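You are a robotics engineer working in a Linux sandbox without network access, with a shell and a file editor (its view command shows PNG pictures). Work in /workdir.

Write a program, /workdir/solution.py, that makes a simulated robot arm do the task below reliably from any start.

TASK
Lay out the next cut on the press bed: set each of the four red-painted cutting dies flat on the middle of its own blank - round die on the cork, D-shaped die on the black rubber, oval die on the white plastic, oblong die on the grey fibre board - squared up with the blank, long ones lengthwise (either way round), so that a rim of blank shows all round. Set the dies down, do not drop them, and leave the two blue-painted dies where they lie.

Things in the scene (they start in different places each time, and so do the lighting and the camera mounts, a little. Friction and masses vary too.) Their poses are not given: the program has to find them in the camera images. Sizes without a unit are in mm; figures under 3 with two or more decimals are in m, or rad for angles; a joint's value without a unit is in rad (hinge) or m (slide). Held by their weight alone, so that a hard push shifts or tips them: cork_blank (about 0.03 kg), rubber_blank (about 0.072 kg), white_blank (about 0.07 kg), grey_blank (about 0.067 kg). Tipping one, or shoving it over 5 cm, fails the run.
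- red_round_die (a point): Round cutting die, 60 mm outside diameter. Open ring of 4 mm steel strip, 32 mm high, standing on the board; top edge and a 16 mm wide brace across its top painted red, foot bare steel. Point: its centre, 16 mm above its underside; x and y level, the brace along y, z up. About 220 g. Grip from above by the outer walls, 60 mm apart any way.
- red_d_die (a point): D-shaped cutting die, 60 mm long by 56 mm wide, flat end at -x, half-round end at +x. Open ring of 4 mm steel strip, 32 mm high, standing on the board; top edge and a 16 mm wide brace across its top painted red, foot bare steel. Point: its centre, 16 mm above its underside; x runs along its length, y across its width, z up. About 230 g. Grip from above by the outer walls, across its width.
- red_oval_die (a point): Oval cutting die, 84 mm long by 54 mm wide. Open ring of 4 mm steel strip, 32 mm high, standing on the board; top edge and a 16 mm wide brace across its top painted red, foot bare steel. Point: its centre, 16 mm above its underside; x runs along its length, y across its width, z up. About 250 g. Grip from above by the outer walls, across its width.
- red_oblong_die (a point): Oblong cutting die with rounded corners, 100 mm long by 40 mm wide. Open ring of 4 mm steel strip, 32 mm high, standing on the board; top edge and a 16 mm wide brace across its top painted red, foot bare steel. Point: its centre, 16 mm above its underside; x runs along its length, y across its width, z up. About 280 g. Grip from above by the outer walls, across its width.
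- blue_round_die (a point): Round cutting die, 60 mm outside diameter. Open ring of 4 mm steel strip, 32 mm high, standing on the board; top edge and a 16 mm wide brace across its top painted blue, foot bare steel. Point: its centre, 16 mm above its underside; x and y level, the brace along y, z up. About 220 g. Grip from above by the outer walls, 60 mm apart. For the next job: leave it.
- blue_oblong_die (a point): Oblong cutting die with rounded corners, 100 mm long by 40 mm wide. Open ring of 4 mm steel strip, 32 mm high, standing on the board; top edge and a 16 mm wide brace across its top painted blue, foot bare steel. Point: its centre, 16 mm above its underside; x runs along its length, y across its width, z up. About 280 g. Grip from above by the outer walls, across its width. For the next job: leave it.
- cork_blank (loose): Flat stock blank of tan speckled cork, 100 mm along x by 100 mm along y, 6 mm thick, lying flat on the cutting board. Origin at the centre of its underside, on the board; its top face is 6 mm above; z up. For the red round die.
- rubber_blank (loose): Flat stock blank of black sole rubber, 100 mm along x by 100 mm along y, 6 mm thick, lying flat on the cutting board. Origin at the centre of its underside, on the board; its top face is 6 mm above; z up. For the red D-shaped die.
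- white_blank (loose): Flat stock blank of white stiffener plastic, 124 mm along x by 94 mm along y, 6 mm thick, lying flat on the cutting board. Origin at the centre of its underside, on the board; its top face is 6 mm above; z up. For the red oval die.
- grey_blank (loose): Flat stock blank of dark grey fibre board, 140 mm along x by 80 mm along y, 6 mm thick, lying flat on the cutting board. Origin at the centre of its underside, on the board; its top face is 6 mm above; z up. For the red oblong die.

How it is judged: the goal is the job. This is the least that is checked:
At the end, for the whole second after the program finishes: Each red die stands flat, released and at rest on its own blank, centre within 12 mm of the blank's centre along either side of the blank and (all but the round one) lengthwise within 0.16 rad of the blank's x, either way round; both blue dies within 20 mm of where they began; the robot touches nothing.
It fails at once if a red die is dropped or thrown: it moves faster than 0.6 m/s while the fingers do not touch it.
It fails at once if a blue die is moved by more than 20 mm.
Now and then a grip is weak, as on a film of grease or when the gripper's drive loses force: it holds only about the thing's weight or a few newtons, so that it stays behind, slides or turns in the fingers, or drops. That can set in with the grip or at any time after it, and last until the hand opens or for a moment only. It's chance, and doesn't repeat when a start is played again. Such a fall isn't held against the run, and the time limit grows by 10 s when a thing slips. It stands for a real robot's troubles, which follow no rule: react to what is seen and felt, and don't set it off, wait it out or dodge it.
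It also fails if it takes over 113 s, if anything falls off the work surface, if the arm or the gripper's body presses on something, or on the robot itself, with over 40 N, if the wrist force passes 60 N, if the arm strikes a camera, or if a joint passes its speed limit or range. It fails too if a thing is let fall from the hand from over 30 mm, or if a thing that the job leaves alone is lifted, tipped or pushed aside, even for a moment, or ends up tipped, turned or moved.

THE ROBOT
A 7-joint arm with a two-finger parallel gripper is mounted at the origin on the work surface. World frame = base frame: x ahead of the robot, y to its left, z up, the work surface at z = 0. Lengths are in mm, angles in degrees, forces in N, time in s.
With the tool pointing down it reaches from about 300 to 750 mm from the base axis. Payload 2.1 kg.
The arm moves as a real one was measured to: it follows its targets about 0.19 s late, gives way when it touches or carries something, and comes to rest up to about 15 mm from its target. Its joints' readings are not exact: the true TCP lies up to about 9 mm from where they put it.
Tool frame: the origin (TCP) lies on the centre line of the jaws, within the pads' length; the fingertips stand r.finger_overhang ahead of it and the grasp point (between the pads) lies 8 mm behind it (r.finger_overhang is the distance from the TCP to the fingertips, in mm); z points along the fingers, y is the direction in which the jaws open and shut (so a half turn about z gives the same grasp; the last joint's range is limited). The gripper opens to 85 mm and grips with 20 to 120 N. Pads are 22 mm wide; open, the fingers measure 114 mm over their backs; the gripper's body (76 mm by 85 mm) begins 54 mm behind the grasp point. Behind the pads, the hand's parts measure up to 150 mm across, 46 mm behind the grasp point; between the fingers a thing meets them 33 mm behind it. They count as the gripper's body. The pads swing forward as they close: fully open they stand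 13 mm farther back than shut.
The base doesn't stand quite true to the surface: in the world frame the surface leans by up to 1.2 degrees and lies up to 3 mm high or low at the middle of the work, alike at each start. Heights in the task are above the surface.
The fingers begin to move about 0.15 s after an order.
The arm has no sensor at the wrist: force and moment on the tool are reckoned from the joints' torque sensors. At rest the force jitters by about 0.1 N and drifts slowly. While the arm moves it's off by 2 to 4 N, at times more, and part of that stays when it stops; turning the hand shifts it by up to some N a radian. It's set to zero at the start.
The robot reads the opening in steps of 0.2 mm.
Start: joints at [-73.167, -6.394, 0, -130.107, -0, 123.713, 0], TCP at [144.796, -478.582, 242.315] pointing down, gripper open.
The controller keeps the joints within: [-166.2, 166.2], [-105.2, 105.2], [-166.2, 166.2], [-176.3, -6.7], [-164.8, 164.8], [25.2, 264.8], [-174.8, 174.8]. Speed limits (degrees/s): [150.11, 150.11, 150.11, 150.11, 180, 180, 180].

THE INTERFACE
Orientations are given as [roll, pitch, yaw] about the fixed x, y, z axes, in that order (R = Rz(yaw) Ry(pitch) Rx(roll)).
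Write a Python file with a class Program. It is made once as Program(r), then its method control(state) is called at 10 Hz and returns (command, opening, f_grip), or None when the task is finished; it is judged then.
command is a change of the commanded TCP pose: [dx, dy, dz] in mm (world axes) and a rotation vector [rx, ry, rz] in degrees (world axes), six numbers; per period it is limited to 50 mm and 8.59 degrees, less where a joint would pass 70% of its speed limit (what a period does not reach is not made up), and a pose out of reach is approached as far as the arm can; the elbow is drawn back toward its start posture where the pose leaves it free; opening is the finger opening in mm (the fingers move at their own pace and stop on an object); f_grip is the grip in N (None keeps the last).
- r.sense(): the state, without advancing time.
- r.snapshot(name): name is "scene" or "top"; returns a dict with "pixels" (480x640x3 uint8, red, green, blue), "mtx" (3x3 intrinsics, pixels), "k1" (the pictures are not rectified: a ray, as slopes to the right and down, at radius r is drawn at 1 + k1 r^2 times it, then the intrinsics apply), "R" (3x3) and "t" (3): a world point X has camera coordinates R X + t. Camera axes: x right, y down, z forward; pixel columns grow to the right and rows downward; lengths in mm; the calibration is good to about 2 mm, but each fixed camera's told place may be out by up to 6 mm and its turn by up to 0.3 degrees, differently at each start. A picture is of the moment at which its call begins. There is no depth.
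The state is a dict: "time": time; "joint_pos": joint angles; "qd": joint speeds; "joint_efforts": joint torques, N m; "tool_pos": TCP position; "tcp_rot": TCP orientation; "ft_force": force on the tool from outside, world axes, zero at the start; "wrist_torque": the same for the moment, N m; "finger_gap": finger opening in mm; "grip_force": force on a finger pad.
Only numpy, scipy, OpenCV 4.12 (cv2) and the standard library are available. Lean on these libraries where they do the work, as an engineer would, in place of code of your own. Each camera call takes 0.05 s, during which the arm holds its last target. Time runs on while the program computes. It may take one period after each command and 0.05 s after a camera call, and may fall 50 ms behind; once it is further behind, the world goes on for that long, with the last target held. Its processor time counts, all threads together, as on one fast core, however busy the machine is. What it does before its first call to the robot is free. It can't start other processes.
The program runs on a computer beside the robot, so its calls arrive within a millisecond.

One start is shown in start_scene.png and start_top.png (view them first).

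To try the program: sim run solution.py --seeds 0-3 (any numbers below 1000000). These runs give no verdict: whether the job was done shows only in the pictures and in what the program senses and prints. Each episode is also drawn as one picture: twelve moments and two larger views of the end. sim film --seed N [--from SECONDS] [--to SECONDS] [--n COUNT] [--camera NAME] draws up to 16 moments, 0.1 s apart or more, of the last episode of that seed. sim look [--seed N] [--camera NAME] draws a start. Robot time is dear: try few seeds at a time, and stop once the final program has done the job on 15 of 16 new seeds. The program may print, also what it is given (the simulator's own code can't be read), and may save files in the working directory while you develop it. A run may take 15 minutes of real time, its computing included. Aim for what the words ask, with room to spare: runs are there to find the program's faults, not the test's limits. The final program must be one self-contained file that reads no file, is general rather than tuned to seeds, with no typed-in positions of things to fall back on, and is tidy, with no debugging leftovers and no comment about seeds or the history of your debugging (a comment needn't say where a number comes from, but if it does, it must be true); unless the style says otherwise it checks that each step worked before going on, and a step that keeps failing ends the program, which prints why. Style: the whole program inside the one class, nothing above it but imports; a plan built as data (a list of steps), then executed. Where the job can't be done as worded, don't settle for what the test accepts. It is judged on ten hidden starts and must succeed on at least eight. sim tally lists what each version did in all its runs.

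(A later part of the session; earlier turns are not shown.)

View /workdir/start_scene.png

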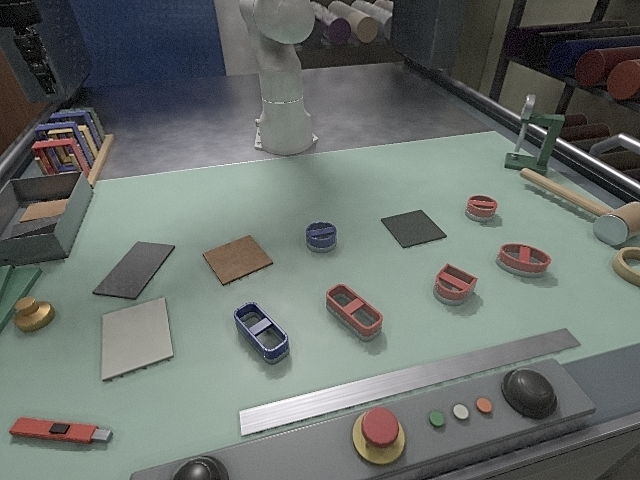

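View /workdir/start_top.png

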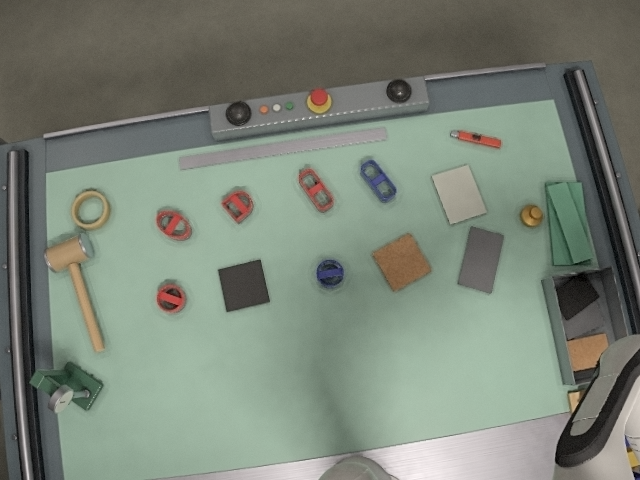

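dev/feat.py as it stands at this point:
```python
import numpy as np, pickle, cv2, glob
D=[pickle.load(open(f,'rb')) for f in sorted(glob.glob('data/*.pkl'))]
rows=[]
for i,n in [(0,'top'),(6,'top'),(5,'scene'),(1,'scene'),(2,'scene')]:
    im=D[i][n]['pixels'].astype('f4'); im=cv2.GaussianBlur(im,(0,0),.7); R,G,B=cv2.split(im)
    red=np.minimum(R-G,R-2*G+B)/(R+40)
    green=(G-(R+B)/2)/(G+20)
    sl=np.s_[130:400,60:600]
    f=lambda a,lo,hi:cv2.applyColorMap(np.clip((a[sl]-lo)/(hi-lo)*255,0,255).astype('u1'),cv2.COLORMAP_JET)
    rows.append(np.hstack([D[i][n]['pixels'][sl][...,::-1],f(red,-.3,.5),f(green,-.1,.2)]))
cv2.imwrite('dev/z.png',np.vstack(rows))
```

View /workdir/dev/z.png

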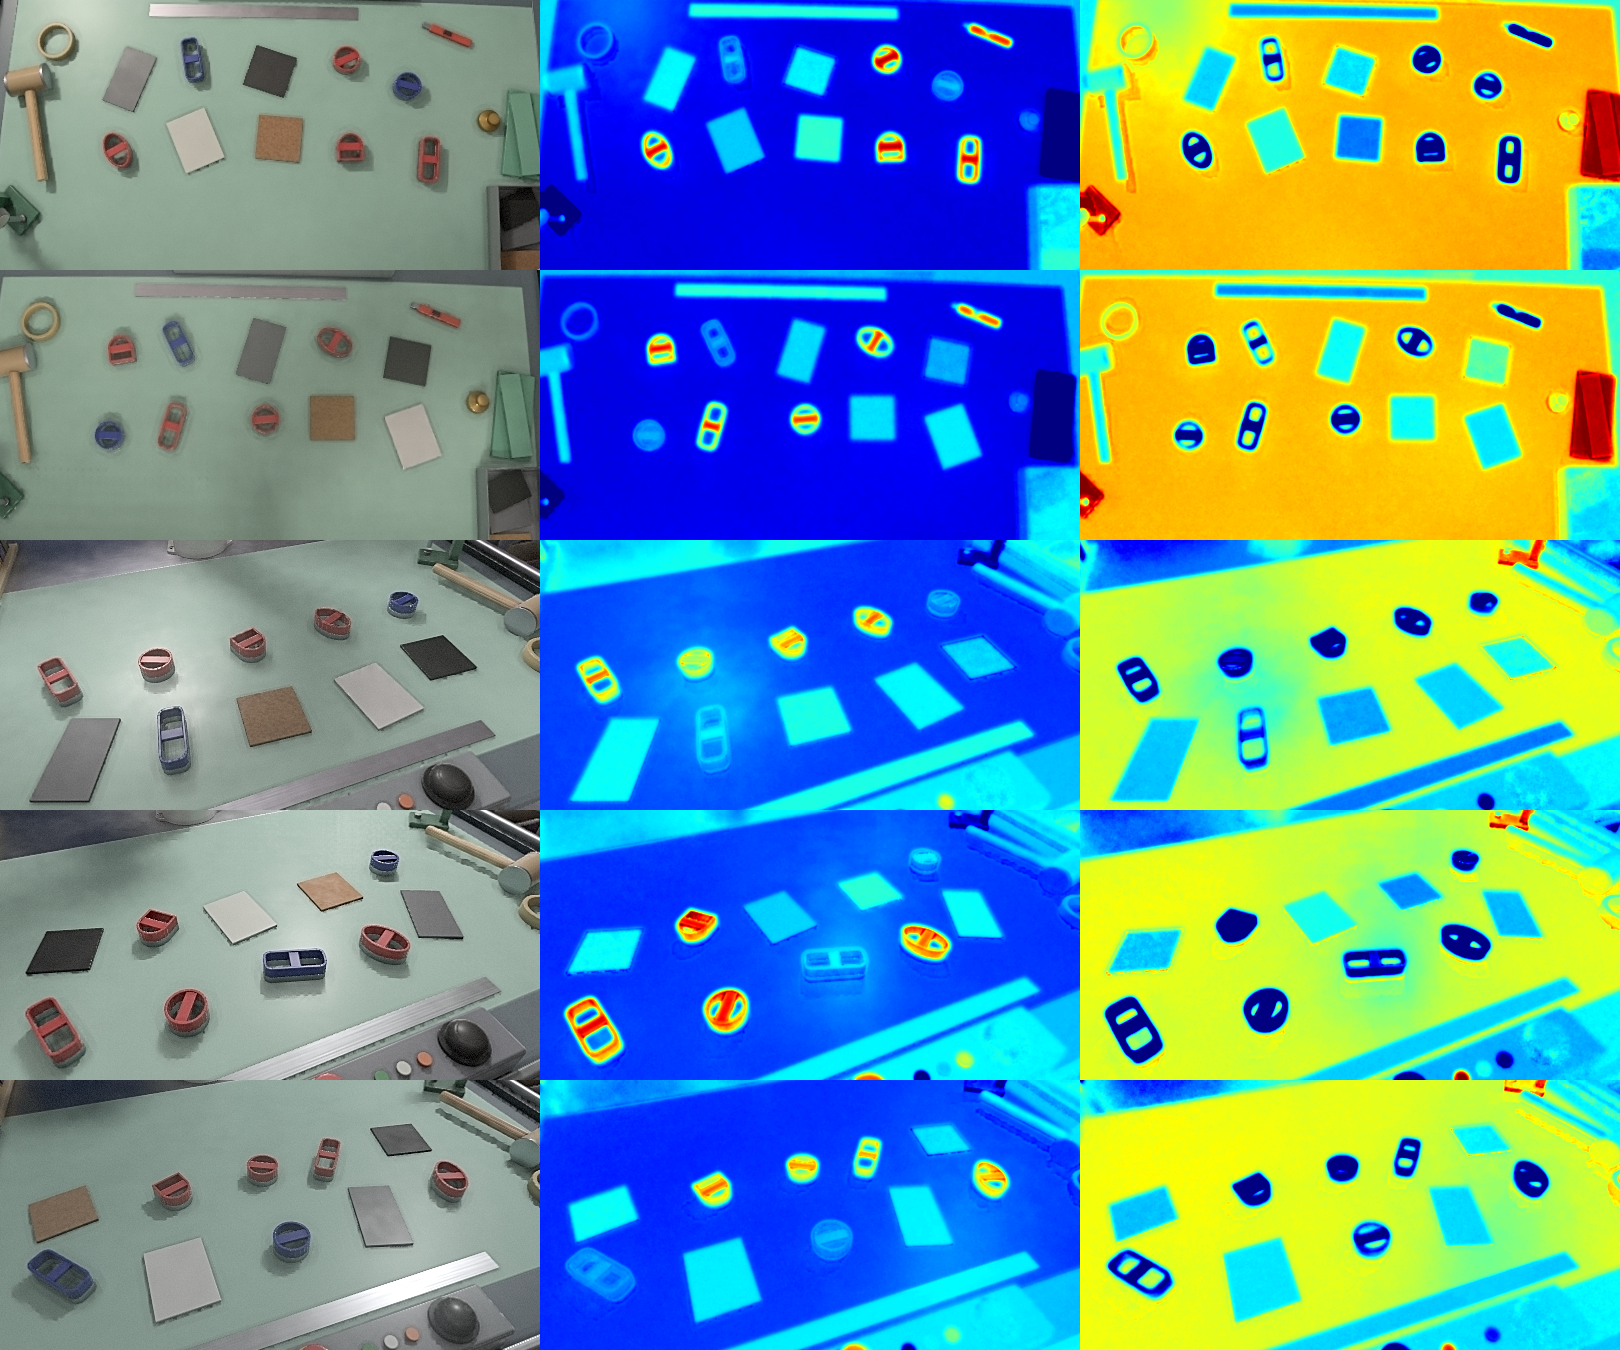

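```bash
cd /workdir; cat > dev/per.py <<'E'
import numpy as np, pickle, cv2, glob, time
from scipy.optimize import least_squares, linear_sum_assignment
from scipy.spatial import ConvexHull
from scipy.spatial.transform import Rotation
def outline(kind):
    a=np.linspace(0,2*np.pi,32,endpoint=False); c=np.c_[np.cos(a),np.sin(a)]
    if kind=='round': return 30*c
    if kind=='oval': return c*[42,27]
    if kind=='d': return np.r_[(28*c+[2,0])[c[:,0]>-1e-6],[[-30,28],[-30,-28]]]
    if kind=='oblong': 
        c=np.c_[np.cos(a+.1),np.sin(a+.1)]; return CR*c+np.sign(c)*[50-CR,20-CR]
    return np.array([[1,1],[-1,1],[-1,-1],[1,-1]])*np.array(SZ[kind])/2
CR=12; PAINT=12; NORM=0
SZ=dict(cork=(100,100),rubber=(100,100),white=(124,94),grey=(140,80))
def body(kind):
    o=outline(kind); z=(0,6) if kind in SZ else (PAINT,32)
    return np.vstack([np.c_[o,np.full(len(o),h)] for h in z])
def view(s):
    v=dict(s); im=cv2.GaussianBlur(s['pixels'].astype('f4'),(0,0),.7); R,G,B=cv2.split(im)
    v['red']=np.minimum(R-G,R-2*G+B); v['redn']=v['red']/(R+40); v['green']=G-(R+B)/2; v['greenn']=v['green']/(G+20); v['f']=s['mtx'][0,0]
    return v
def rays(v,px): return cv2.undistortPoints(np.asarray(px,float).reshape(-1,1,2),v['mtx'],np.array([v['k1'],0,0,0])).reshape(-1,2)
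def ground(v,u,z):
    d=np.c_[u,np.ones(len(u))]@v['R']; o=-v['R'].T@v['t']; return o+d*((z-o[2])/d[:,2:])
def slopes(v,X): p=X@v['R'].T+v['t']; return p[:,:2]/p[:,2:]
def pix(v,X): return cv2.projectPoints(X.astype(float),cv2.Rodrigues(v['R'])[0],v['t'],v['mtx'],np.array([v['k1'],0,0,0]))[0].reshape(-1,2)
def place(b,p,z=0):
    c,s=np.cos(p[2]),np.sin(p[2]); return b@np.array([[c,s,0],[-s,c,0],[0,0,1]])+[p[0],p[1],z]
def edge(v,f,hull,q):
    x,y,w,h=cv2.boundingRect(hull); x0,y0=max(x-10,0),max(y-10,0)
    c=f[y0:y+h+10,x0:x+w+10]; m=np.zeros(c.shape,'u1'); cv2.fillConvexPoly(m,hull-[x0,y0],1)
    d=cv2.distanceTransform(1-m,cv2.DIST_L2,3)
    lo=np.median(c[(d>3)&(d<6)]); hi=np.percentile(c[m>0],q)
    up=cv2.resize(np.where(d<3,c,lo).astype('f4'),None,fx=3,fy=3,interpolation=cv2.INTER_LINEAR)
    cs=cv2.findContours((up>(lo+hi)/2).astype('u1'),cv2.RETR_EXTERNAL,cv2.CHAIN_APPROX_NONE)[0]
    P=np.vstack(cs)[:,0].astype(float); eq=ConvexHull(P).equations
    P=P[(P@eq[:,:2].T+eq[:,2]).max(1)>-3]; P=P[::max(1,len(P)//90)]
    return rays(v,(P-1)/3+[x0,y0])
def res(p,v,b,u):
    eq=ConvexHull(slopes(v,place(b,p))).equations
    return np.r_[(u@eq[:,:2].T+eq[:,2]).max(1)*v['f']-p[3],p[3]]
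def fit(v,kind,u,p0=None):
    b=body(kind)
    if p0 is None:
        g=ground(v,u,b[:,2].mean())[:,:2].astype('f4'); c,_,a=cv2.minAreaRect(g)
        p0=min(([*c,y,0] for y in np.radians(a+np.arange(0,360,15 if kind=='d' else 90))),key=lambda p:np.abs(res(p,v,b,u)).sum())
    r=least_squares(res,p0,args=(v,b,u),loss='soft_l1',f_scale=.5,x_scale=[1,1,.03,.5],ftol=1e-3,max_nfev=20)
    return r.x,np.abs(r.fun).mean()+.3*abs(r.x[3])
def blobs(v,mask,z,lo,hi):
    out=[]
    for c in cv2.findContours(mask.astype('u1'),cv2.RETR_LIST,cv2.CHAIN_APPROX_SIMPLE)[0]:
        if cv2.contourArea(c,True)>-20: continue
        h=cv2.convexHull(c)[:,0]; g=ground(v,rays(v,h),z)[:,:2].astype('f4')
        if lo<cv2.contourArea(g)<hi and 250<np.hypot(*g.mean(0))<800 and g.mean(0)[0]>200: out.append((h,g.mean(0)))
    return out
def survey(d):
    V={n:view(d[n]) for n in('top','scene')}; v=V['top']; out={}
    for kinds,mask,z,lo,hi,f,q in[(['round','d','oval','oblong'],v['redn']>.13,25,1800,6500,'redn' if NORM else 'red',60),(list(SZ),v['greenn']<.075,3,8000,15000,'green',50)]:
        sg=-1 if f=='green' else 1
        B=blobs(v,mask,z,lo,hi); U=[edge(v,sg*v[f],h,q) for h,_ in B]
        F=[[fit(v,k,u) for u in U] for k in kinds]; C=np.array([[x[1] for x in r] for r in F])
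        if sg<0:
            for j,(h,_) in enumerate(B):
                x,y=h.mean(0).astype(int); c=v['pixels'][y-3:y+4,x-3:x+4].mean((0,1)); C[1 if c[0]-c[2]>35 else 0,j]+=5
        for i,j in zip(*linear_sum_assignment(C)):
            k=kinds[i]; s=V['scene']
            h=cv2.convexHull(pix(s,place(body(k),F[i][j][0])).round().astype('i4'))[:,0]; p=F[i][j][0]
            for it in range(3):
                p,e=fit(s,k,edge(s,sg*s[f],h,q),p); h=cv2.convexHull(pix(s,place(body(k),p)).round().astype('i4'))[:,0]
            out[k]=(F[i][j][0],p,C[i,j],np.sort(C[:,j])[1],e)
    return V,out
def bundle(V,out):
    K=list(out); hz=np.array([3 if k in SZ else 22 for k in K])
    U=[slopes(V[n],np.c_[[out[k][i][:2] for k in K],hz]) for i,n in enumerate(V)]
    def r(x):
        P=x[15:].reshape(-1,2); X=np.c_[P,hz+x[12]+(P-[550,0])@x[13:15]/1000]; o=[]
        for i,n in enumerate(V):
            v=V[n]; p=(X-x[6*i:6*i+3])@v['R'].T+v['t']; p=Rotation.from_rotvec(x[6*i+3:6*i+6]/1000).apply(p); o.append(((p[:,:2]/p[:,2:]-U[i])*v['f']/.4).ravel())
        return np.r_[o[0],o[1],x[:15]/[3,3,3,2.5,2.5,2.5,3,3,3,2.5,2.5,2.5,2,10,10]]
    s=least_squares(r,np.r_[np.zeros(15),np.ravel([out[k][0][:2] for k in K])]); return s.x,np.sqrt(np.mean(s.fun[:32]**2))*.4
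if __name__=='__main__':
    np.set_printoptions(precision=2,suppress=True,linewidth=200)
    D=[pickle.load(open(f,'rb')) for f in sorted(glob.glob('data/*.pkl'))]
    for d in D[:3]:
        t=time.time();V,o=survey(d);print(time.time()-t)
        for k,(a,b,e,e2,es) in o.items(): print(k,a,b-a,np.array([e,e2,es]))
    for NORM,PAINT,CR in[(0,12,12),(1,12,12),(0,8,12),(0,16,12),(1,8,12),(1,16,12),(0,12,8),(0,12,15)]:
        S=[survey(d) for d in D]; B=[bundle(*s) for s in S]
        print(NORM,PAINT,CR,np.array([b[1] for b in B]),np.mean([b[1] for b in B]).round(3),'fit',np.mean([[o[k][2],o[k][4]] for _,o in S for k in o if k not in SZ],0),np.mean([[o[k][2],o[k][4]] for _,o in S for k in ['oblong']],0),np.mean([b[0][12:15] for b in B],0),np.std([b[0][12:15] for b in B],0))
E
OMP_NUM_THREADS=1 python3 dev/per.py
```

```text
0.6416902542114258
round [ 666.05 -170.98    1.17    0.1 ] [-1.08  5.89  0.11 -0.43] [0.23 0.57 0.52]
d [ 463.95 -177.03    0.05    0.46] [ 0.82  5.63 -0.01 -0.76] [0.33 1.11 0.46]
oval [443.91 342.27   3.66   0.38] [ 6.64 -1.88 -0.09 -0.68] [0.24 2.25 0.26]
oblong [ 438.93 -356.13    6.2     0.76] [-1.09  6.15  0.   -0.87] [0.55 3.   0.29]
cork [482.99 -19.27   1.5   -0.  ] [ 2.11  3.25 -0.   -0.56] [0.16 2.66 0.35]
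rubber [638.77   4.23   5.98  -0.4 ] [ 1.63  3.07 -0.01 -0.28] [0.36 2.29 0.49]
white [473.34 169.53   3.57   0.13] [ 3.95  1.78 -0.01 -0.82] [0.24 2.96 0.42]
grey [613.99 330.47   5.94  -0.34] [ 3.87 -1.65 -0.   -0.67] [0.26 3.31 0.46]
0.7163937091827393
round [ 661.55 -151.59    5.69    0.05] [ 7.59 -9.66 -0.14 -0.38] [0.29 0.56 0.45]
d [ 465.5  -163.66    5.52    0.49] [ 8.34 -9.66  0.02 -0.82] [0.34 1.12 0.34]
oval [651.13 189.71   3.67   0.48] [  9.64 -12.81  -0.01  -0.85] [0.47 2.04 0.42]
oblong [ 623.51 -323.79    3.5     0.48] [ 7.09 -9.17  0.   -0.25] [0.51 2.83 0.64]
cork [465.18 189.96   0.05  -0.19] [ 11.56 -12.9   -0.01  -0.53] [0.2  2.67 0.41]
rubber [ 446.02 -312.27    1.28   -0.59] [ 9.51 -9.37 -0.   -0.16] [0.35 2.53 0.49]
white [472.1  -10.05   0.18  -0.  ] [ 10.83 -10.2   -0.    -0.57] [0.19 3.07 0.43]
grey [600.74 333.93   2.72  -0.49] [ 11.52 -14.67  -0.01  -0.52] [0.33 3.49 0.52]
0.6533558368682861
round [481.68  18.45   3.53   0.45] [-14.3    0.17  -0.12  -0.43] [0.36 0.68 0.28]
d [ 489.6  -152.88    0.37    0.46] [-15.12  -1.06  -0.03  -0.36] [0.41 1.1  0.23]
oval [625.73 341.12   2.8    0.26] [-9.88  2.34  0.03 -0.34] [0.21 2.18 0.36]
oblong [491.45 152.64   5.67   0.75] [-12.98   0.82  -0.01  -0.19] [0.51 3.27 0.5 ]
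cork [ 457.91 -348.69    0.21   -0.05] [-15.17  -4.63  -0.01   0.01] [0.17 2.78 0.31]
rubber [466.32 342.06   2.98  -0.53] [-10.63   2.85  -0.02   0.17] [0.35 2.54 0.35]
white [ 659.87 -174.48    0.04    0.01] [-10.42  -2.4   -0.     0.27] [0.22 3.09 0.39]
grey [645.83 179.04   6.01  -0.35] [-8.01  0.58 -0.01  0.1 ] [0.25 3.35 0.34]
0 12 12 [0.09 0.1  0.14 0.13 0.13 0.12 0.1  0.11] 0.115 fit [0.42 0.36] [0.58 0.43] [ 0.07 -1.98 -5.36] [0.71 3.09 1.97]
1 12 12 [0.08 0.09 0.15 0.11 0.12 0.11 0.1  0.11] 0.11 fit [0.41 0.39] [0.58 0.4 ] [ 0.06 -2.1  -5.26] [0.72 3.07 1.92]
0 8 12 [0.18 0.21 0.27 0.25 0.25 0.14 0.17 0.2 ] 0.211 fit [0.4  0.53] [0.54 0.53] [ 0.37 -2.85 -5.65] [0.71 6.59 2.44]
0 16 12 [0.14 0.09 0.09 0.13 0.15 0.11 0.12 0.16] 0.124 fit [0.46 0.47] [0.63 0.56] [-0.21 -1.1  -5.17] [0.7  2.41 2.41]
1 8 12 [0.17 0.2  0.29 0.24 0.24 0.14 0.17 0.19] 0.204 fit [0.38 0.58] [0.54 0.54] [ 0.35 -3.02 -5.54] [0.72 6.61 2.36]
1 16 12 [0.15 0.1  0.09 0.15 0.17 0.11 0.13 0.17] 0.132 fit [0.44 0.42] [0.63 0.53] [-0.24 -1.2  -5.09] [0.72 2.53 2.43]
0 12 8 [0.09 0.1  0.14 0.13 0.14 0.12 0.1  0.12] 0.119 fit [0.45 0.4 ] [0.68 0.59] [ 0.07 -1.77 -5.49] [0.7  3.18 2.04]
0 12 15 [0.09 0.1  0.14 0.12 0.13 0.12 0.1  0.11] 0.114 fit [0.41 0.35] [0.52 0.38] [ 0.07 -2.13 -5.29] [0.71 3.   1.92]
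```

```bash
cd /workdir; cat > solution.py <<'E'
import itertools

import cv2
import numpy as np
from scipy.optimize import least_squares, linear_sum_assignment
from scipy.spatial import ConvexHull
from scipy.spatial.transform import Rotation


class Program:
    """Sets each red cutting die on the middle of its own blank.

    Things are found by fitting their known silhouettes to the pictures; a pose is [x, y, yaw] in
    mm and rad. Each step of the plan is a generator that yields one arm command per period and
    returns None, or the reason why it failed.
    """

    # Narrowest die first: it leaves the most room in the jaws while the hand's offset is unknown.
    JOBS = {"oblong": "grey", "oval": "white", "d": "rubber", "round": "cork"}
    DIES = {"oblong": (100, 40), "oval": (84, 54), "d": (60, 56), "round": (60, 60)}
    BLANKS = {"grey": (140, 80), "white": (124, 94), "rubber": (100, 100), "cork": (100, 100)}
    DIE_HEIGHT, BARE_FOOT, BLANK_HEIGHT = 32.0, 13.0, 6.0

    GRIP_HEIGHT = 18.0       # TCP above the underside of a held die
    TRAVEL_HEIGHT = 75.0     # TCP above the board: a held die clears the others
    PARK = (230.0, 370.0, 190.0)  # out of both cameras' way, mirrored to the nearer side
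    OPEN, OPEN_PAD_SETBACK = 85.0, 13.0
    GRIP, LIGHT_GRIP = 50.0, 20.0
    FREE_SPEED, CARRY_SPEED, TOUCH_SPEED = 380.0, 260.0, 14.0
    TOUCH_FORCE, SEAT_FORCE = 5.0, 14.0

    AIM = (2.0, np.radians(2.0))      # corrected before letting go
    ACCEPT = (5.0, np.radians(4.0))   # picked up again beyond this
    GOOD_FIT = 1.0                    # mean silhouette misfit, pixels
    MAX_TRIES = 4
    PERIOD, TIME_LIMIT, REDO_TIME = 0.1, 113.0, 20.0

    def __init__(self, r):
        self.r = r
        self.bodies = {name: self.make_body(name) for name in [*self.DIES, *self.BLANKS]}
        self.poses = {}
        self.blue = []
        self.camera_fix = {}
        self.plane = np.zeros(3)
        self.offset = np.zeros(3)            # TCP as read, less TCP as the cameras place it
        self.offset_cov = np.eye(2) * 5.0 ** 2
        self.height_known = False
        self.held = None
        self.grasp_turn = 0.0                # die's yaw less the hand's
        self.grasp_shift = 0.0               # die's centre ahead of the TCP, along the die
        self.opening, self.grip = self.OPEN, self.GRIP

        self.state = r.sense()
        self.ref = np.r_[self.state["tool_pos"], np.radians(self.state["tcp_rot"][2])]
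        self.recent_refs = [self.ref, self.ref]

        self.plan = [("survey", None)]
        for die in self.JOBS:
            self.plan += self.transfer(die)
        self.plan += [("park", None), ("inspect", None)]
        self.commands = self.execute()

    def control(self, state):
        self.state = state
        command = next(self.commands, None)
        return None if command is None else (command, self.opening, self.grip)

    # ---------------------------------------------------------------- plan

    @staticmethod
    def transfer(die):
        return [(step, die) for step in ("pick", "carry", "set_down", "check")]

    def execute(self):
        todo, failures = list(self.plan), {}
        while todo:
            step, die = todo.pop(0)
            fault = yield from getattr(self, step)(*([die] if die else []))
            if fault is None:
                continue
            print(f"{self.state['time']:.1f} s: {step} {die or ''} failed: {fault}")
            failures[step, die] = failures.get((step, die), 0) + 1
            if failures[step, die] >= self.MAX_TRIES:
                print(f"Stopped: {step} keeps failing.")
                return
            todo = self.recovery(step, die, todo)
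        print("All four dies are on their blanks.")

    def recovery(self, step, die, todo):
        """The steps that remain after `step` has failed."""
        if step == "survey":
            return [("park", None), ("survey", None)] + todo
        if step == "inspect":
            redo = [s for name in self.misplaced() for s in self.transfer(name)]
            return redo + [("park", None), ("inspect", None)]
        rest = self.transfer(die) + [s for s in todo if s[1] != die]
        if step == "check" and die in self.poses:
            return rest
        return [("park", None), ("survey", None)] + rest

    # ---------------------------------------------------------------- steps

    def survey(self):
        """Find every die and blank; the first time, also bring the cameras into agreement."""
        yield from self.wait(1)
        top = self.look("top")
        if self.camera_fix:
            for blank in self.BLANKS:
                pose, misfit = self.track(top, blank, self.poses[blank])
                if misfit < self.GOOD_FIT:
                    self.poses[blank] = pose
        found = self.detect(top, self.DIES)
        if not self.camera_fix:
            found.update(self.detect(top, self.BLANKS))
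        missing = [n for n in self.bodies if n not in found and (n in self.DIES or not self.camera_fix)]
        if missing:
            return "not seen lying flat: " + ", ".join(missing)
        self.blue = [centre for _, centre in self.blobs(top, top["blue"], 1500, 6500)]
        if self.camera_fix:
            for die, pose in found.items():
                self.poses[die] = self.track(top, die, pose, self.support(pose))[0]
            return None
        return self.calibrate(top, self.look("scene"), found)

    def park(self):
        self.opening = self.OPEN
        yield from self.rise()
        side = 1.0 if self.ref[1] > 0 else -1.0
        x, y, z = self.PARK
        yield from self.move([x, side * y, z, side * 0.5], self.FREE_SPEED)
        yield from self.wait(2)

    def pick(self, die):
        pose = self.poses[die]
        yaw, shift = self.choose_grasp(die)
        xy = pose[:2] - shift * self.heading(yaw)
        base = self.support(pose)
        self.opening, self.grip = self.OPEN, self.GRIP
        yield from self.rise()
        yield from self.move(self.tool_pose(xy, self.TRAVEL_HEIGHT, yaw), self.FREE_SPEED)
        fault = yield from self.straddle(xy, base, yaw)
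        if fault:
            return fault
        yield from self.fingers(0.0)
        gap = self.state["finger_gap"]
        if abs(gap - self.DIES[die][1]) > 5.0:
            yield from self.fingers(self.OPEN)
            return f"the jaws closed to {gap:.0f} mm"
        self.held = die
        self.grasp_turn = 0.0 if die == "round" else np.pi * np.round((pose[2] - yaw) / np.pi)
        self.grasp_shift = shift
        self.grasp_height = self.state["tool_pos"][2] - self.tool_pose(xy, base, yaw)[2]
        yield from self.rise()
        yield from self.wait(1)
        return self.lost()

    def carry(self, die):
        blank = self.poses[self.JOBS[die]]
        yaw = self.placing_yaw(die)
        goal = self.tool_pose(blank[:2] - self.grasp_shift * self.heading(yaw), self.TRAVEL_HEIGHT, yaw)
        yield from self.move(goal, self.CARRY_SPEED, self.detour(die, goal))
        yield from self.wait(2)
        return self.lost()

    def set_down(self, die):
        """Touch down, look, shift the die if it is off the middle, and let go."""
        rest = self.tool_pose(self.ref[:2], self.BLANK_HEIGHT + self.grasp_height, 0)[2]
        # A die that has slid in the fingers hangs lower, so the slow approach begins early.
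        yield from self.move(self.at_height(rest + 22.0), self.CARRY_SPEED)
        for corrections_left in (2, 1, 0):
            touched = yield from self.descend(rest - 18.0, self.TOUCH_FORCE)
            if self.lost():
                return "the die slipped out of the fingers"
            if not touched:
                return (yield from self.unload())
            if self.state["tool_pos"][2] > rest + 6.0:
                yield from self.seat(rest)
                break
            rest = self.state["tool_pos"][2]
            pose, misfit = self.track(self.look("scene"), die, self.held_pose(), self.BLANK_HEIGHT, reach=8)
            if misfit > self.GOOD_FIT:
                break
            self.learn_offset(pose)
            shift, turn = self.error(die, pose)
            if not corrections_left or self.within(shift, turn, self.AIM):
                break
            goal = np.r_[self.state["tool_pos"][:2] + shift, rest + 5.0, self.ref[3] + turn]
            yield from self.move(self.at_height(rest + 6.0), self.CARRY_SPEED)
            yield from self.wait(1)
            yield from self.move(goal, self.CARRY_SPEED)
            yield from self.settle(0.8)
        self.poses[die] = self.held_pose()
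        yield from self.fingers(self.OPEN)
        self.held = None
        yield from self.rise()
        return None

    def check(self, die):
        yield from self.wait(2)
        pose, misfit = self.track(self.look("scene"), die, self.poses.pop(die), self.BLANK_HEIGHT, reach=8)
        if misfit > self.GOOD_FIT:
            return "the die is not seen flat on its blank"
        self.poses[die] = pose
        return self.describe(die) if die in self.misplaced() else None

    def inspect(self):
        fault = yield from self.survey()
        if fault:
            return fault
        for die in self.JOBS:
            print(self.describe(die))
        wrong = self.misplaced()
        return "out of place: " + ", ".join(wrong) if wrong else None

    # ---------------------------------------------------------------- handling

    def straddle(self, xy, base, yaw):
        """Lower the open fingers round a die, feeling sideways if one of them lands on it."""
        sideways = self.heading(yaw + np.pi / 2)
        for side in (0.0, 8.0, -8.0, 15.0, -15.0):
            goal = self.tool_pose(xy + side * sideways, base + self.GRIP_HEIGHT, yaw)
            margin = 7.0 if self.height_known else 13.0
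            above = goal + [0, 0, self.DIE_HEIGHT - self.GRIP_HEIGHT + margin, 0]
            yield from self.move(above, self.CARRY_SPEED)
            yield from self.settle(1.5)
            floor = goal[2] if self.height_known else goal[2] - self.GRIP_HEIGHT - 18.0
            touched = yield from self.descend(floor, self.TOUCH_FORCE)
            if touched and self.state["tool_pos"][2] > goal[2] - 4.0:
                yield from self.move(self.at_height(above[2] + 3.0), self.CARRY_SPEED)
                yield from self.wait(2)
                continue
            if not self.height_known:
                if not touched:
                    return "the board was not felt"
                tips = self.state["tool_pos"][2] - (self.r.finger_overhang - self.OPEN_PAD_SETBACK)
                self.offset[2] += tips - (goal[2] - self.GRIP_HEIGHT)
                self.height_known = True
                yield from self.move(self.at_height(self.tool_pose(xy, base + self.GRIP_HEIGHT, yaw)[2]), 100.0)
                yield from self.wait(2)
            self.offset[:2] += side * sideways
            return None
        return "a finger keeps landing on something"

    def seat(self, rest):
        """Press home, under a light grip, a die that has slid or turned in the fingers."""
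        self.grip = self.LIGHT_GRIP
        yield from self.wait(3, servo=False)
        yield from self.descend(rest, self.SEAT_FORCE)

    def unload(self):
        yield from self.fingers(self.OPEN)
        self.held = None
        return "the blank was not felt"

    def lost(self):
        if self.held and self.state["finger_gap"] < 15.0:
            self.held = None
        return None if self.held else "the die slipped out of the fingers"

    def held_pose(self):
        yaw = self.ref[3]
        xy = self.state["tool_pos"][:2] - self.offset[:2] + self.grasp_shift * self.heading(yaw)
        return np.r_[xy, yaw + self.grasp_turn]

    def learn_offset(self, seen):
        """A held die is centred between the jaws, so it shows the hand's offset across them."""
        across = self.heading(self.ref[3] + np.pi / 2)
        gain = self.offset_cov @ across / (across @ self.offset_cov @ across + 2.5 ** 2)
        self.offset[:2] += gain * (across @ (self.held_pose()[:2] - seen[:2]))
        self.offset_cov -= np.outer(gain, across @ self.offset_cov)

    def placing_yaw(self, die):
        """Of a square blank's two axes, the one nearer the robot's x counts as lengthwise."""
        blank = self.poses[self.JOBS[die]]
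        if die == "round":
            return np.clip(np.arctan2(*(self.viewpoint[:2] - blank[:2])[::-1]), -0.7, 0.7)
        return self.wrap(blank[2], np.pi / 2 if die == "d" else np.pi)

    def choose_grasp(self, die):
        """The hand's yaw and the die's shift along the pads that keep the fingers off other dies."""
        pose, placing = self.poses[die], self.placing_yaw(die)
        if die == "round":
            options = [(placing + turn, 0.0) for turn in (0, 0.4, -0.4, 0.8, -0.8, 1.2, -1.2)]
        else:
            yaw = placing + self.wrap(pose[2] - placing, np.pi)
            # The D's straight sides and its weight both lie toward its flat end.
            options = [(yaw, 4.0 * np.cos(pose[2] - yaw) if die == "d" else 0.0)]
        others = self.obstacles(die)

        def room(option):
            fingers = pose[:2] + np.outer([-50, 50], self.heading(option[0] + np.pi / 2))
            gaps = np.linalg.norm(fingers[:, None] - others[:, :2], axis=2) - others[:, 2]
            return min(gaps.min(), 30.0)

        return max(options, key=room)

    def obstacles(self, die):
        """Rows of x, y, radius for the dies other than `die`."""
        rows = [[*self.poses[n][:2], self.DIES[n][0] / 2] for n in self.DIES if n != die]
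        return np.array(rows + [[*centre, 50.0] for centre in self.blue])

    def detour(self, die, goal):
        """The bends of a path that keeps the die from passing over others, in case it slips."""
        grid = list(itertools.product(np.linspace(-300, 300, 7), np.linspace(-150, 150, 3)))
        bends = np.array(list(itertools.product(grid, grid)))
        paths = self.curve(self.ref[:2], goal[:2], bends, np.linspace(0, 1, 30))
        steps = np.linalg.norm(np.diff(paths, axis=1), axis=2)
        others = self.obstacles(die)
        gaps = np.linalg.norm(paths[:, 1:, None] - others[:, :2], axis=3) - others[:, 2]
        overlap = np.maximum(self.DIES[die][0] / 2 + 20.0 - gaps, 0).sum(axis=2)
        reach = np.linalg.norm(paths[:, 1:], axis=2)
        outside = np.maximum(reach - 730.0, 0) + np.maximum(340.0 - paths[:, 1:, 0], 0)
        return bends[np.argmin((steps * (1 + overlap / 8 + outside)).sum(axis=1))]

    def error(self, die, pose):
        """The shift and turn that would bring a die from `pose` to the middle of its blank."""
        turn = 0.0 if die == "round" else self.wrap(self.placing_yaw(die) - pose[2], np.pi)
        return self.poses[self.JOBS[die]][:2] - pose[:2], turn

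    @staticmethod
    def within(shift, turn, limits):
        return np.linalg.norm(shift) <= limits[0] and abs(turn) <= limits[1]

    def misplaced(self):
        return [die for die in self.JOBS
                if die in self.poses and not self.within(*self.error(die, self.poses[die]), self.ACCEPT)]

    def describe(self, die):
        shift, turn = self.error(die, self.poses[die])
        return f"{die} die: {np.linalg.norm(shift):.1f} mm and {abs(np.degrees(turn)):.1f} degrees off"

    # ---------------------------------------------------------------- motion

    def tool_pose(self, xy, height, yaw):
        return np.r_[np.r_[xy, self.surface(xy) + height] + self.offset, yaw]

    def at_height(self, z):
        return np.r_[self.ref[:2], z, self.ref[3]]

    def step(self, ref, servo=(1, 1, 1)):
        """One period toward `ref`; `servo` selects the axes on which the arm's sag is trimmed out."""
        due = self.recent_refs[0]
        gain = 0.3 * max(0.0, 1.0 - np.linalg.norm((ref - due) * [1, 1, 0.25, 100]) / 15.0)
        upright = Rotation.from_euler("xyz", [np.pi, 0, due[3]])
        actual = Rotation.from_euler("xyz", self.state["tcp_rot"], degrees=True)
        shift = gain * np.multiply(servo, np.clip(due[:3] - self.state["tool_pos"], -5, 5))
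        turn = gain * servo[0] * np.clip((upright * actual.inv()).as_rotvec(degrees=True), -1, 1)
        change = ref - self.ref
        self.recent_refs = [self.ref, ref]
        self.ref = ref
        return np.r_[change[:3] + shift, turn + [0, 0, np.degrees(change[3])]]

    def wait(self, periods, servo=True):
        for _ in range(periods):
            yield self.step(self.ref, [servo] * 3)

    def settle(self, tolerance):
        for _ in range(12):
            yield self.step(self.ref)
            if np.linalg.norm((self.state["tool_pos"] - self.ref[:3]) * [1, 1, 0.4]) < tolerance:
                return

    @staticmethod
    def curve(start, end, bends, u):
        """Cubic Bezier curves whose two inner control points are moved off the line by `bends`."""
        u = u[:, None]
        return (start + u * (end - start) + 3 * u * (1 - u) ** 2 * bends[..., :1, :]
                + 3 * u ** 2 * (1 - u) * bends[..., 1:, :])

    def move(self, goal, speed, bends=np.zeros((2, 2))):
        """Go smoothly to `goal` (x, y, z, yaw), stopping short if a carried die is lost."""
        start, carrying = self.ref, self.held
        u = np.linspace(0, 1, 60)
        path = start + np.outer(u, np.asarray(goal) - start)
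        path[:, :2] = self.curve(start[:2], path[-1, :2], bends, u)
        # A radian of turn counts as 300 mm of travel.
        along = np.r_[0, np.cumsum(np.linalg.norm(np.diff(path, axis=0) * [1, 1, 1, 300], axis=1))]
        ramp = min(0.5, np.sqrt(along[-1] / 600.0))
        periods = max(2, int(np.ceil((max(along[-1] / speed, ramp) + ramp) / self.PERIOD)))
        t = (np.arange(periods) + 0.5) * self.PERIOD
        pace = np.minimum(np.minimum(t, t[::-1]), max(ramp, self.PERIOD))
        for s in along[-1] * np.cumsum(pace) / pace.sum():
            yield self.step(np.array([np.interp(s, along, axis) for axis in path.T]), (1, 1, 0))
            if carrying and self.lost() and np.any(bends):
                return

    def rise(self):
        height = self.tool_pose(self.ref[:2], self.TRAVEL_HEIGHT, 0)[2]
        if height > self.ref[2] + 3.0:
            yield from self.move(self.at_height(height), self.CARRY_SPEED)

    def descend(self, floor, force):
        """Creep down to `floor`; stop and return True if the upward force rises by `force`."""
        history = [self.state["ft_force"][2]]
        for _ in range(int((self.ref[2] - floor + 12.0) / (self.TOUCH_SPEED * self.PERIOD))):
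            z = self.state["tool_pos"][2]
            if z < floor + self.TOUCH_SPEED * 0.2:
                break
            yield self.step(self.at_height(self.ref[2] - self.TOUCH_SPEED * self.PERIOD), (1, 1, 0))
            history.append(self.state["ft_force"][2])
            if history[-1] - np.median(history[:-1]) > force:
                # The target runs ahead of the arm; take that lead back.
                yield self.step(self.at_height(self.ref[2] + self.TOUCH_SPEED * 0.2), (0, 0, 0))
                yield from self.wait(1, servo=False)
                self.ref = self.at_height(self.state["tool_pos"][2])
                self.recent_refs = [self.ref, self.ref]
                return True
        yield from self.wait(1, servo=False)
        return False

    def fingers(self, opening):
        self.opening = opening
        yield from self.wait(3, servo=False)
        for _ in range(15):
            gap = self.state["finger_gap"]
            yield from self.wait(1, servo=False)
            if abs(self.state["finger_gap"] - gap) < 0.5:
                return

    # ---------------------------------------------------------------- geometry

    @staticmethod
    def heading(yaw):
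        return np.array([np.cos(yaw), np.sin(yaw)])

    @staticmethod
    def wrap(angle, period):
        return (angle + period / 2) % period - period / 2

    def surface(self, xy):
        """Height of the board, a plane: its height at x = 550 mm and its slopes in mm per m."""
        return self.plane[0] + (np.asarray(xy) - [550.0, 0.0]) @ self.plane[1:] / 1000.0

    def support(self, pose):
        """Height above the board of whatever a die at `pose` stands on."""
        for blank, size in self.BLANKS.items():
            x, y, yaw = self.poses[blank]
            local = Rotation.from_euler("z", -yaw).apply([pose[0] - x, pose[1] - y, 0])[:2]
            if np.all(np.abs(local) < np.divide(size, 2)):
                return self.BLANK_HEIGHT
        return 0.0

    def make_body(self, name):
        """Corner points of a blank, or of the painted band of a die."""
        half = np.divide({**self.DIES, **self.BLANKS}[name], 2)
        angles = np.linspace(0, 2 * np.pi, 32, endpoint=False) + np.pi / 32
        circle = np.c_[np.cos(angles), np.sin(angles)]
        corners = half * [[-1, 1], [-1, -1], [1, -1], [1, 1]]
        if name in self.BLANKS:
            outline = corners
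        elif name == "oblong":
            outline = 14.0 * circle + np.sign(circle) * (half - 14.0)
        elif name == "d":
            outline = np.r_[corners[:2], half[1] * circle[circle[:, 0] > 0] + [half[0] - half[1], 0]]
        else:
            outline = half * circle
        levels = (0, self.BLANK_HEIGHT) if name in self.BLANKS else (self.BARE_FOOT, self.DIE_HEIGHT)
        return np.vstack([np.c_[outline, np.full(len(outline), z)] for z in levels])

    def body_at(self, name, pose, base=0.0):
        c, s = self.heading(pose[2])
        points = self.bodies[name] @ np.array([[c, s, 0], [-s, c, 0], [0, 0, 1]]) + [*pose[:2], base]
        points[:, 2] += self.surface(points[:, :2])
        return points

    # ---------------------------------------------------------------- vision

    def look(self, camera):
        """A picture with its corrected calibration, colour measures and colour masks."""
        view = dict(self.r.snapshot(camera))
        view["R"], view["t"] = self.corrected(view, self.camera_fix.get(camera, np.zeros(6)))
        view["dist"] = np.array([view["k1"], 0.0, 0.0, 0.0])
        red, green, blue = cv2.split(cv2.GaussianBlur(view["pixels"].astype(np.float32), (0, 0), 0.7))
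        redness = np.minimum(red - green, red - 2 * green + blue) / (red + 40)
        greenness = green - (red + blue) / 2
        view.update(die_level=redness, die=redness > 0.13,
                    blank_level=-np.maximum(greenness, 0), blank=greenness < 0.075 * (green + 20),
                    blue=blue - np.maximum(red, green) > 0.12 * (blue + 40))
        return view

    @staticmethod
    def corrected(view, fix):
        """A camera's R and t after a shift (mm) and a turn (mrad)."""
        turn = Rotation.from_rotvec(fix[3:] / 1000.0).as_matrix()
        return turn @ view["R"], turn @ (view["t"] - view["R"] @ fix[:3])

    @staticmethod
    def rays_of_pixels(view, pixels):
        points = np.asarray(pixels, float).reshape(-1, 1, 2)
        return cv2.undistortPoints(points, view["mtx"], view["dist"])[:, 0]

    @staticmethod
    def rays_of_points(R, t, points):
        local = points @ R.T + t
        return local[:, :2] / local[:, 2:]

    @staticmethod
    def on_level(view, rays, z):
        origin = -view["R"].T @ view["t"]
        directions = np.c_[rays, np.ones(len(rays))] @ view["R"]
        return (origin + directions * (z - origin[2]) / directions[:, 2:])[:, :2].astype(np.float32)

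    def blobs(self, view, mask, least, most):
        """Pixel hulls and centres of the patches within reach whose area (mm^2) is in range."""
        found = []
        for contour in cv2.findContours(mask.astype(np.uint8), cv2.RETR_LIST, cv2.CHAIN_APPROX_SIMPLE)[0]:
            if cv2.contourArea(contour, oriented=True) > -20:  # a hole or a speck
                continue
            hull = cv2.convexHull(contour)[:, 0]
            outline = self.on_level(view, self.rays_of_pixels(view, hull), 20.0)
            centre = np.array(cv2.minAreaRect(outline)[0])
            if least < cv2.contourArea(outline) < most and centre[0] > 250 and np.linalg.norm(centre) < 800:
                found.append((hull, centre))
        return found

    def edge(self, view, level, hull, reach=3):
        """Rays through the outer edge, to a third of a pixel, of the patch at or near `hull`."""
        x, y, w, h = cv2.boundingRect(hull)
        pad = reach + 6
        corner = np.maximum([x - pad, y - pad], 0)
        crop = level[corner[1]:max(y + h + pad, 0), corner[0]:max(x + w + pad, 0)]
        if min(crop.shape) <= 2 * pad:
            return None
        outside = cv2.fillConvexPoly(np.ones(crop.shape, np.uint8), (hull - corner).astype(np.int32), 0)
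        distance = cv2.distanceTransform(outside, cv2.DIST_L2, 3)
        low = np.median(crop[(distance > reach) & (distance < reach + 3)])
        high = np.percentile(crop[outside == 0], 60)
        fine = cv2.resize(np.where(distance < reach, crop, low), None, fx=3, fy=3)
        contours = cv2.findContours((fine > (low + high) / 2).astype(np.uint8),
                                    cv2.RETR_EXTERNAL, cv2.CHAIN_APPROX_NONE)[0]
        contours = [c[:, 0] for c in contours if cv2.contourArea(c) > 100]
        if not contours:
            return None
        points = np.vstack(contours).astype(float)
        points = points[self.beyond(points, points) > -3]
        return self.rays_of_pixels(view, (points[::max(1, len(points) // 90)] - 1) / 3 + corner)

    @staticmethod
    def beyond(points, shape):
        """How far each point lies outside the convex hull of `shape` (negative inside)."""
        sides = ConvexHull(shape).equations
        return (points @ sides[:, :2].T + sides[:, 2]).max(axis=1)

    def fit(self, view, name, rays, starts, base=0.0):
        """The pose whose silhouette best follows the edge rays, and the misfit in pixels."""
        def residuals(p):  # p[3] is the width by which blur swells the silhouette
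            shape = self.rays_of_points(view["R"], view["t"], self.body_at(name, p, base))
            return np.r_[self.beyond(rays, shape) * view["mtx"][0, 0] - p[3], p[3]]

        start = min((np.r_[pose, 0.0] for pose in starts), key=lambda p: np.abs(residuals(p)).sum())
        best = least_squares(residuals, start, loss="soft_l1", f_scale=0.5,
                             x_scale=[1, 1, 0.03, 0.5], ftol=1e-3, max_nfev=20)
        return best.x[:3], np.abs(best.fun).mean() + 0.3 * abs(best.x[3])

    def detect(self, view, names):
        """Poses of those of the dies, or of the blanks, that are seen."""
        names = list(names)
        kind, areas, z = ("die", (1800, 6500), 22.0) if names[0] in self.DIES else ("blank", (8000, 15000), 3.0)
        poses, costs = [], []
        for hull, centre in self.blobs(view, view[kind], *areas):
            rays = self.edge(view, view[kind + "_level"], hull)
            if rays is None:
                continue
            middle, _, angle = cv2.minAreaRect(self.on_level(view, rays, z))
            column, row = hull.mean(axis=0).astype(int)
            red, _, blue = cv2.getRectSubPix(view["pixels"], (7, 7), (int(column), int(row))).mean(axis=(0, 1))
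            ruled_out = "rubber" if red > blue + 35 else "cork"
            fits = [self.fit(view, name, rays, [[*middle, np.radians(angle + turn)]
                                                for turn in range(0, 360, 15 if name == "d" else 90)])
                    for name in names]
            poses.append([pose for pose, _ in fits])
            costs.append([misfit + 5.0 * (name == ruled_out) for name, (_, misfit) in zip(names, fits)])
        pairs = zip(*linear_sum_assignment(costs)) if costs else []
        return {names[j]: poses[i][j] for i, j in pairs if costs[i][j] < 1.5 * self.GOOD_FIT}

    def track(self, view, name, pose, base=0.0, reach=4):
        """Refine a pose that is roughly known; returns it with the misfit in pixels."""
        level = view["die_level" if name in self.DIES else "blank_level"]
        for _ in range(5):
            pixels = cv2.projectPoints(self.body_at(name, pose, base), cv2.Rodrigues(view["R"])[0],
                                       view["t"], view["mtx"], view["dist"])[0]
            rays = self.edge(view, level, cv2.convexHull(pixels.round().astype(np.int32))[:, 0], reach)
            if rays is None:
                return pose, np.inf
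            before, (pose, misfit) = pose, self.fit(view, name, rays, [pose], base)
            if reach == 3 and np.linalg.norm(pose[:2] - before[:2]) < 1.0:
                break
            reach = 3
        return pose, misfit

    def calibrate(self, top, scene, found):
        """Adjust both cameras, the board's plane and the poses until the two views agree."""
        names = list(found)
        second = [self.track(scene, name, found[name], reach=6) for name in names]
        trust = np.array([[1.0 if misfit < self.GOOD_FIT else 0.001] for _, misfit in second])
        if trust.sum() < 4:
            return "the two cameras do not see the same things"
        heights = np.array([self.bodies[name][:, 2].mean() for name in names])
        places = [np.array([found[name][:2] for name in names]), np.array([pose[:2] for pose, _ in second])]
        seen = [self.rays_of_points(view["R"], view["t"], np.c_[xy, heights])
                for view, xy in zip((top, scene), places)]
        spread = np.r_[np.tile([3, 3, 3, 2.5, 2.5, 2.5], 2), 2, 10, 10]

        def residuals(p):
            self.plane = p[12:15]
            xy = p[15:].reshape(-1, 2)
            points = np.c_[xy, heights + self.surface(xy)]
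            misses = [(self.rays_of_points(*self.corrected(view, fix), points) - rays) * view["mtx"][0, 0] * weight
                      for view, fix, rays, weight in zip((top, scene), (p[:6], p[6:12]), seen, (1.0, trust))]
            return np.r_[np.ravel(misses) / 0.3, p[:15] / spread]

        p = least_squares(residuals, np.r_[np.zeros(15), places[0].ravel()]).x
        self.camera_fix, self.plane = {"top": p[:6], "scene": p[6:12]}, p[12:15]
        self.poses = {name: np.r_[xy, found[name][2]] for name, xy in zip(names, p[15:].reshape(-1, 2))}
        self.viewpoint = -scene["R"].T @ scene["t"]
        return None
E
cat > dev/tail.py <<'E'


import pickle, os, time
_P = Program
class Program(_P):
    def __init__(s, r):
        s.LOG=[]; s.PICS=[]; s.TR=[]
        for n in ('survey','park','pick','carry','set_down','check','inspect'):
            def w(*a,n=n):
                s.cur=(n,*a); return (yield from getattr(_P,n)(s,*a))
            setattr(s,n,w)
        s.cur=None
        super().__init__(r)
    def look(s,c):
        v=super().look(c); s.PICS.append((s.state['time'],s.cur,c,{k:v[k] for k in('pixels','R','t','mtx','k1')})); return v
    def track(s,v,name,pose,base=0.,reach=4):
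        p,m=super().track(v,name,pose,base,reach); s.TR.append((len(s.PICS)-1,name,pose,base,reach,p,m))
        if s.cur[0] in('set_down','check'):
            e=s.error(name,p); print('  %.1f'%s.state['time'],s.cur,'seen-guess',(p-pose)[:2].round(1),'err',e[0].round(1),round(np.degrees(e[1]),1),'fit',round(m,2),'dz',round(s.state['tool_pos'][2]-s.tool_pose(s.ref[:2],6+s.grasp_height,0)[2],1) if s.cur[0]=='set_down' else '','gh',round(s.grasp_height,1),'off',s.offset.round(1))
        return p,m
    def control(s,st):
        s.LOG.append((s.cur,st,s.ref.copy(),s.opening))
        c=super().control(st)
        if c is None:
            name='/workdir/runs/r%d.pkl'%(time.time_ns()//1000%10**10)
            print('end',round(st['time'],1),name,'plane',s.plane.round(1))
            pickle.dump(dict(log=s.LOG,pics=s.PICS,tr=s.TR,plane=s.plane,poses=s.poses),open(name,'wb'))
        return c
E
mkdir -p runs; cat solution.py dev/tail.py > dev/dbg.py; sim run dev/dbg.py --seeds 0-1
```

```text
seed 0: ran (82.43 s, 0.42 s of it while the program computed)
  peaks (forces smoothed over 0.04 s; joint_speed as a share of its limit): {'wrist_N': 11.18, 'joint_speed': 0.39}
  printed:
      14.5 ('set_down', 'oblong') seen-guess [0.9 5.8] err [-2.2 -5.7] 6.4 fit 1.51 dz -0.6 gh 13.5 off [ 0.   0.  -4.8]
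      16.0 ('check', 'oblong') seen-guess [-3.3  5. ] err [ 2.  -4.8] 2.5 fit 0.58 dz  gh 13.5 off [ 0.   0.  -4.8]
    16.0 s: check oblong failed: oblong die: 5.2 mm and 2.5 degrees off
      25.3 ('set_down', 'oblong') seen-guess [4.1 4.4] err [-5.2 -4.5] 5.8 fit 1.07 dz 0.1 gh 17.2 off [ 0.   0.  -4.8]
      26.7 ('check', 'oblong') seen-guess [1.1 3.6] err [-2.2 -3.8] 1.2 fit 0.47 dz  gh 17.2 off [ 0.   0.  -4.8]
      37.4 ('set_down', 'oval') seen-guess [4.7 6.5] err [-5.8 -7. ] -2.3 fit 0.4 dz 2.5 gh 18.2 off [ 0.   0.  -4.8]
      41.2 ('set_down', 'oval') seen-guess [5.7 1.1] err [ 0.5 -0.2] -1.2 fit 0.49 dz 2.4 gh 18.2 off [ 0.2 -5.  -4.8]
      42.7 ('check', 'oval') seen-guess [6.2 0.9] err [-0.1 -0.4] -0.4 fit 0.53 dz  gh 18.2 off [ 0.1 -5.6 -4.8]
    48.4 s: carry d failed: the die slipped out of the fingers
      61.7 ('set_down', 'd') seen-guess [ 1.5 -2.4] err [-0.6  2.8] 31.2 fit 1.09 dz -1.8 gh 18.1 off [ 0.1 -5.6 -4.8]
      63.1 ('check', 'd') seen-guess [-1.  -4.1] err [1.9 4.5] 0.8 fit 0.37 dz  gh 18.1 off [ 0.1 -5.6 -4.8]
      73.9 ('set_down', 'round') seen-guess [5.6 2. ] err [-5.7 -2.1] 0.0 fit 0.49 dz 1.2 gh 18.2 off [ 0.1 -5.6 -4.8]
      77.7 ('set_down', 'round') seen-guess [5.4 1.9] err [ 0.9 -0.5] 0.0 fit 0.41 dz 1.2 gh 18.2 off [ 0.1 -5.6 -4.8]
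      79.0 ('check', 'round') seen-guess [5.2 1.4] err [ 1.1 -0. ] 0.0 fit 0.58 dz  gh 18.2 off [ 0.1 -5.6 -4.8]
    oblong die: 4.1 mm and 0.4 degrees off
    oval die: 0.3 mm and 2.3 degrees off
    d die: 4.6 mm and 0.0 degrees off
    round die: 2.7 mm and 0.0 degrees off
    All four dies are on their blanks.
    end 80.9 /workdir/runs/r6461729617.pkl plane [ 1.6 -7.  -3.8]
seed 1: ran (91.82 s, 0.17 s of it while the program computed)
  peaks (forces smoothed over 0.04 s; joint_speed as a share of its limit): {'wrist_N': 10.2, 'joint_speed': 0.38}
  printed:
      17.7 ('set_down', 'oblong') seen-guess [-12.8  10. ] err [ 10.8 -10.7] 1.5 fit 0.89 dz -1.1 gh 9.1 off [0.  0.  0.3]
      21.2 ('set_down', 'oblong') seen-guess [-15.2   8. ] err [ 0.9 -2. ] -1.0 fit 0.8 dz -0.9 gh 9.1 off [-1.3 -2.9  0.3]
      25.2 ('set_down', 'oblong') seen-guess [-15.4   8. ] err [ 0.6 -0.8] -0.8 fit 0.81 dz -1.1 gh 9.1 off [-1.5 -3.6  0.3]
      26.7 ('check', 'oblong') seen-guess [-15.2   6.5] err [0.3 0.4] -0.3 fit 0.3 dz  gh 9.1 off [-1.7 -4.   0.3]
      38.2 ('set_down', 'oval') seen-guess [0.4 5.8] err [-2.5 -6.1] 10.4 fit 0.9 dz 1.2 gh 17.9 off [-1.7 -4.   0.3]
      42.2 ('set_down', 'oval') seen-guess [5.6 5.1] err [-0.1 -2.1] 5.1 fit 0.99 dz 1.3 gh 17.9 off [ 2.8 -6.5  0.3]
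      46.1 ('set_down', 'oval') seen-guess [8.  6.4] err [-0.7 -1.8] 6.7 fit 1.11 dz 1.3 gh 17.9 off [ 4.4 -7.3  0.3]
      47.5 ('check', 'oval') seen-guess [5.4 1.8] err [1.8 2.8] -12.3 fit 0.53 dz  gh 17.9 off [ 4.4 -7.3  0.3]
    47.5 s: check oval failed: oval die: 3.3 mm and 12.3 degrees off
      55.4 ('set_down', 'oval') seen-guess [1.7 3.2] err [-3.1 -3.3] 13.2 fit 0.94 dz -0.2 gh 17.5 off [ 4.4 -7.3  0.3]
      59.4 ('set_down', 'oval') seen-guess [5.  5.4] err [-4.  -2.4] 12.5 fit 1.28 dz -0.3 gh 17.5 off [ 5.2 -7.9  0.3]
      60.9 ('check', 'oval') seen-guess [ 0.5 -0.7] err [0.6 3.7] -10.3 fit 0.57 dz  gh 17.5 off [ 5.2 -7.9  0.3]
    60.9 s: check oval failed: oval die: 3.7 mm and 10.3 degrees off
      69.7 ('set_down', 'oval') seen-guess [2.1 3. ] err [-4.  -3.4] 10.6 fit 0.97 dz 0.0 gh 17.0 off [ 5.2 -7.9  0.3]
      74.1 ('set_down', 'oval') seen-guess [4.2 4.8] err [-3.  -2.3] 11.9 fit 1.22 dz 0.0 gh 17.0 off [ 5.8 -8.3  0.3]
      75.4 ('check', 'oval') seen-guess [ 0.2 -1.1] err [1.  3.7] -10.2 fit 0.55 dz  gh 17.0 off [ 5.8 -8.3  0.3]
    75.4 s: check oval failed: oval die: 3.8 mm and 10.2 degrees off
      84.9 ('set_down', 'oval') seen-guess [3.3 2.4] err [-4.9 -2.7] 10.6 fit 0.96 dz -0.0 gh 17.5 off [ 5.8 -8.3  0.3]
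      89.1 ('set_down', 'oval') seen-guess [5.9 4.4] err [-3.6 -3.2] 10.5 fit 1.28 dz 0.0 gh 17.5 off [ 6.2 -8.5  0.3]
      90.5 ('check', 'oval') seen-guess [ 1.7 -1.3] err [0.7 2.6] -11.4 fit 0.57 dz  gh 17.5 off [ 6.2 -8.5  0.3]
    90.5 s: check oval failed: oval die: 2.7 mm and 11.4 degrees off
    Stopped: check keeps failing.
    end 90.5 /workdir/runs/r6478186676.pkl plane [-1.2  0.4 -3.8]
seed 0 drawn, picture: /workdir/pics/film_11_0.png
seed 1 drawn, picture: /workdir/pics/film_11_1.png
2 run
```

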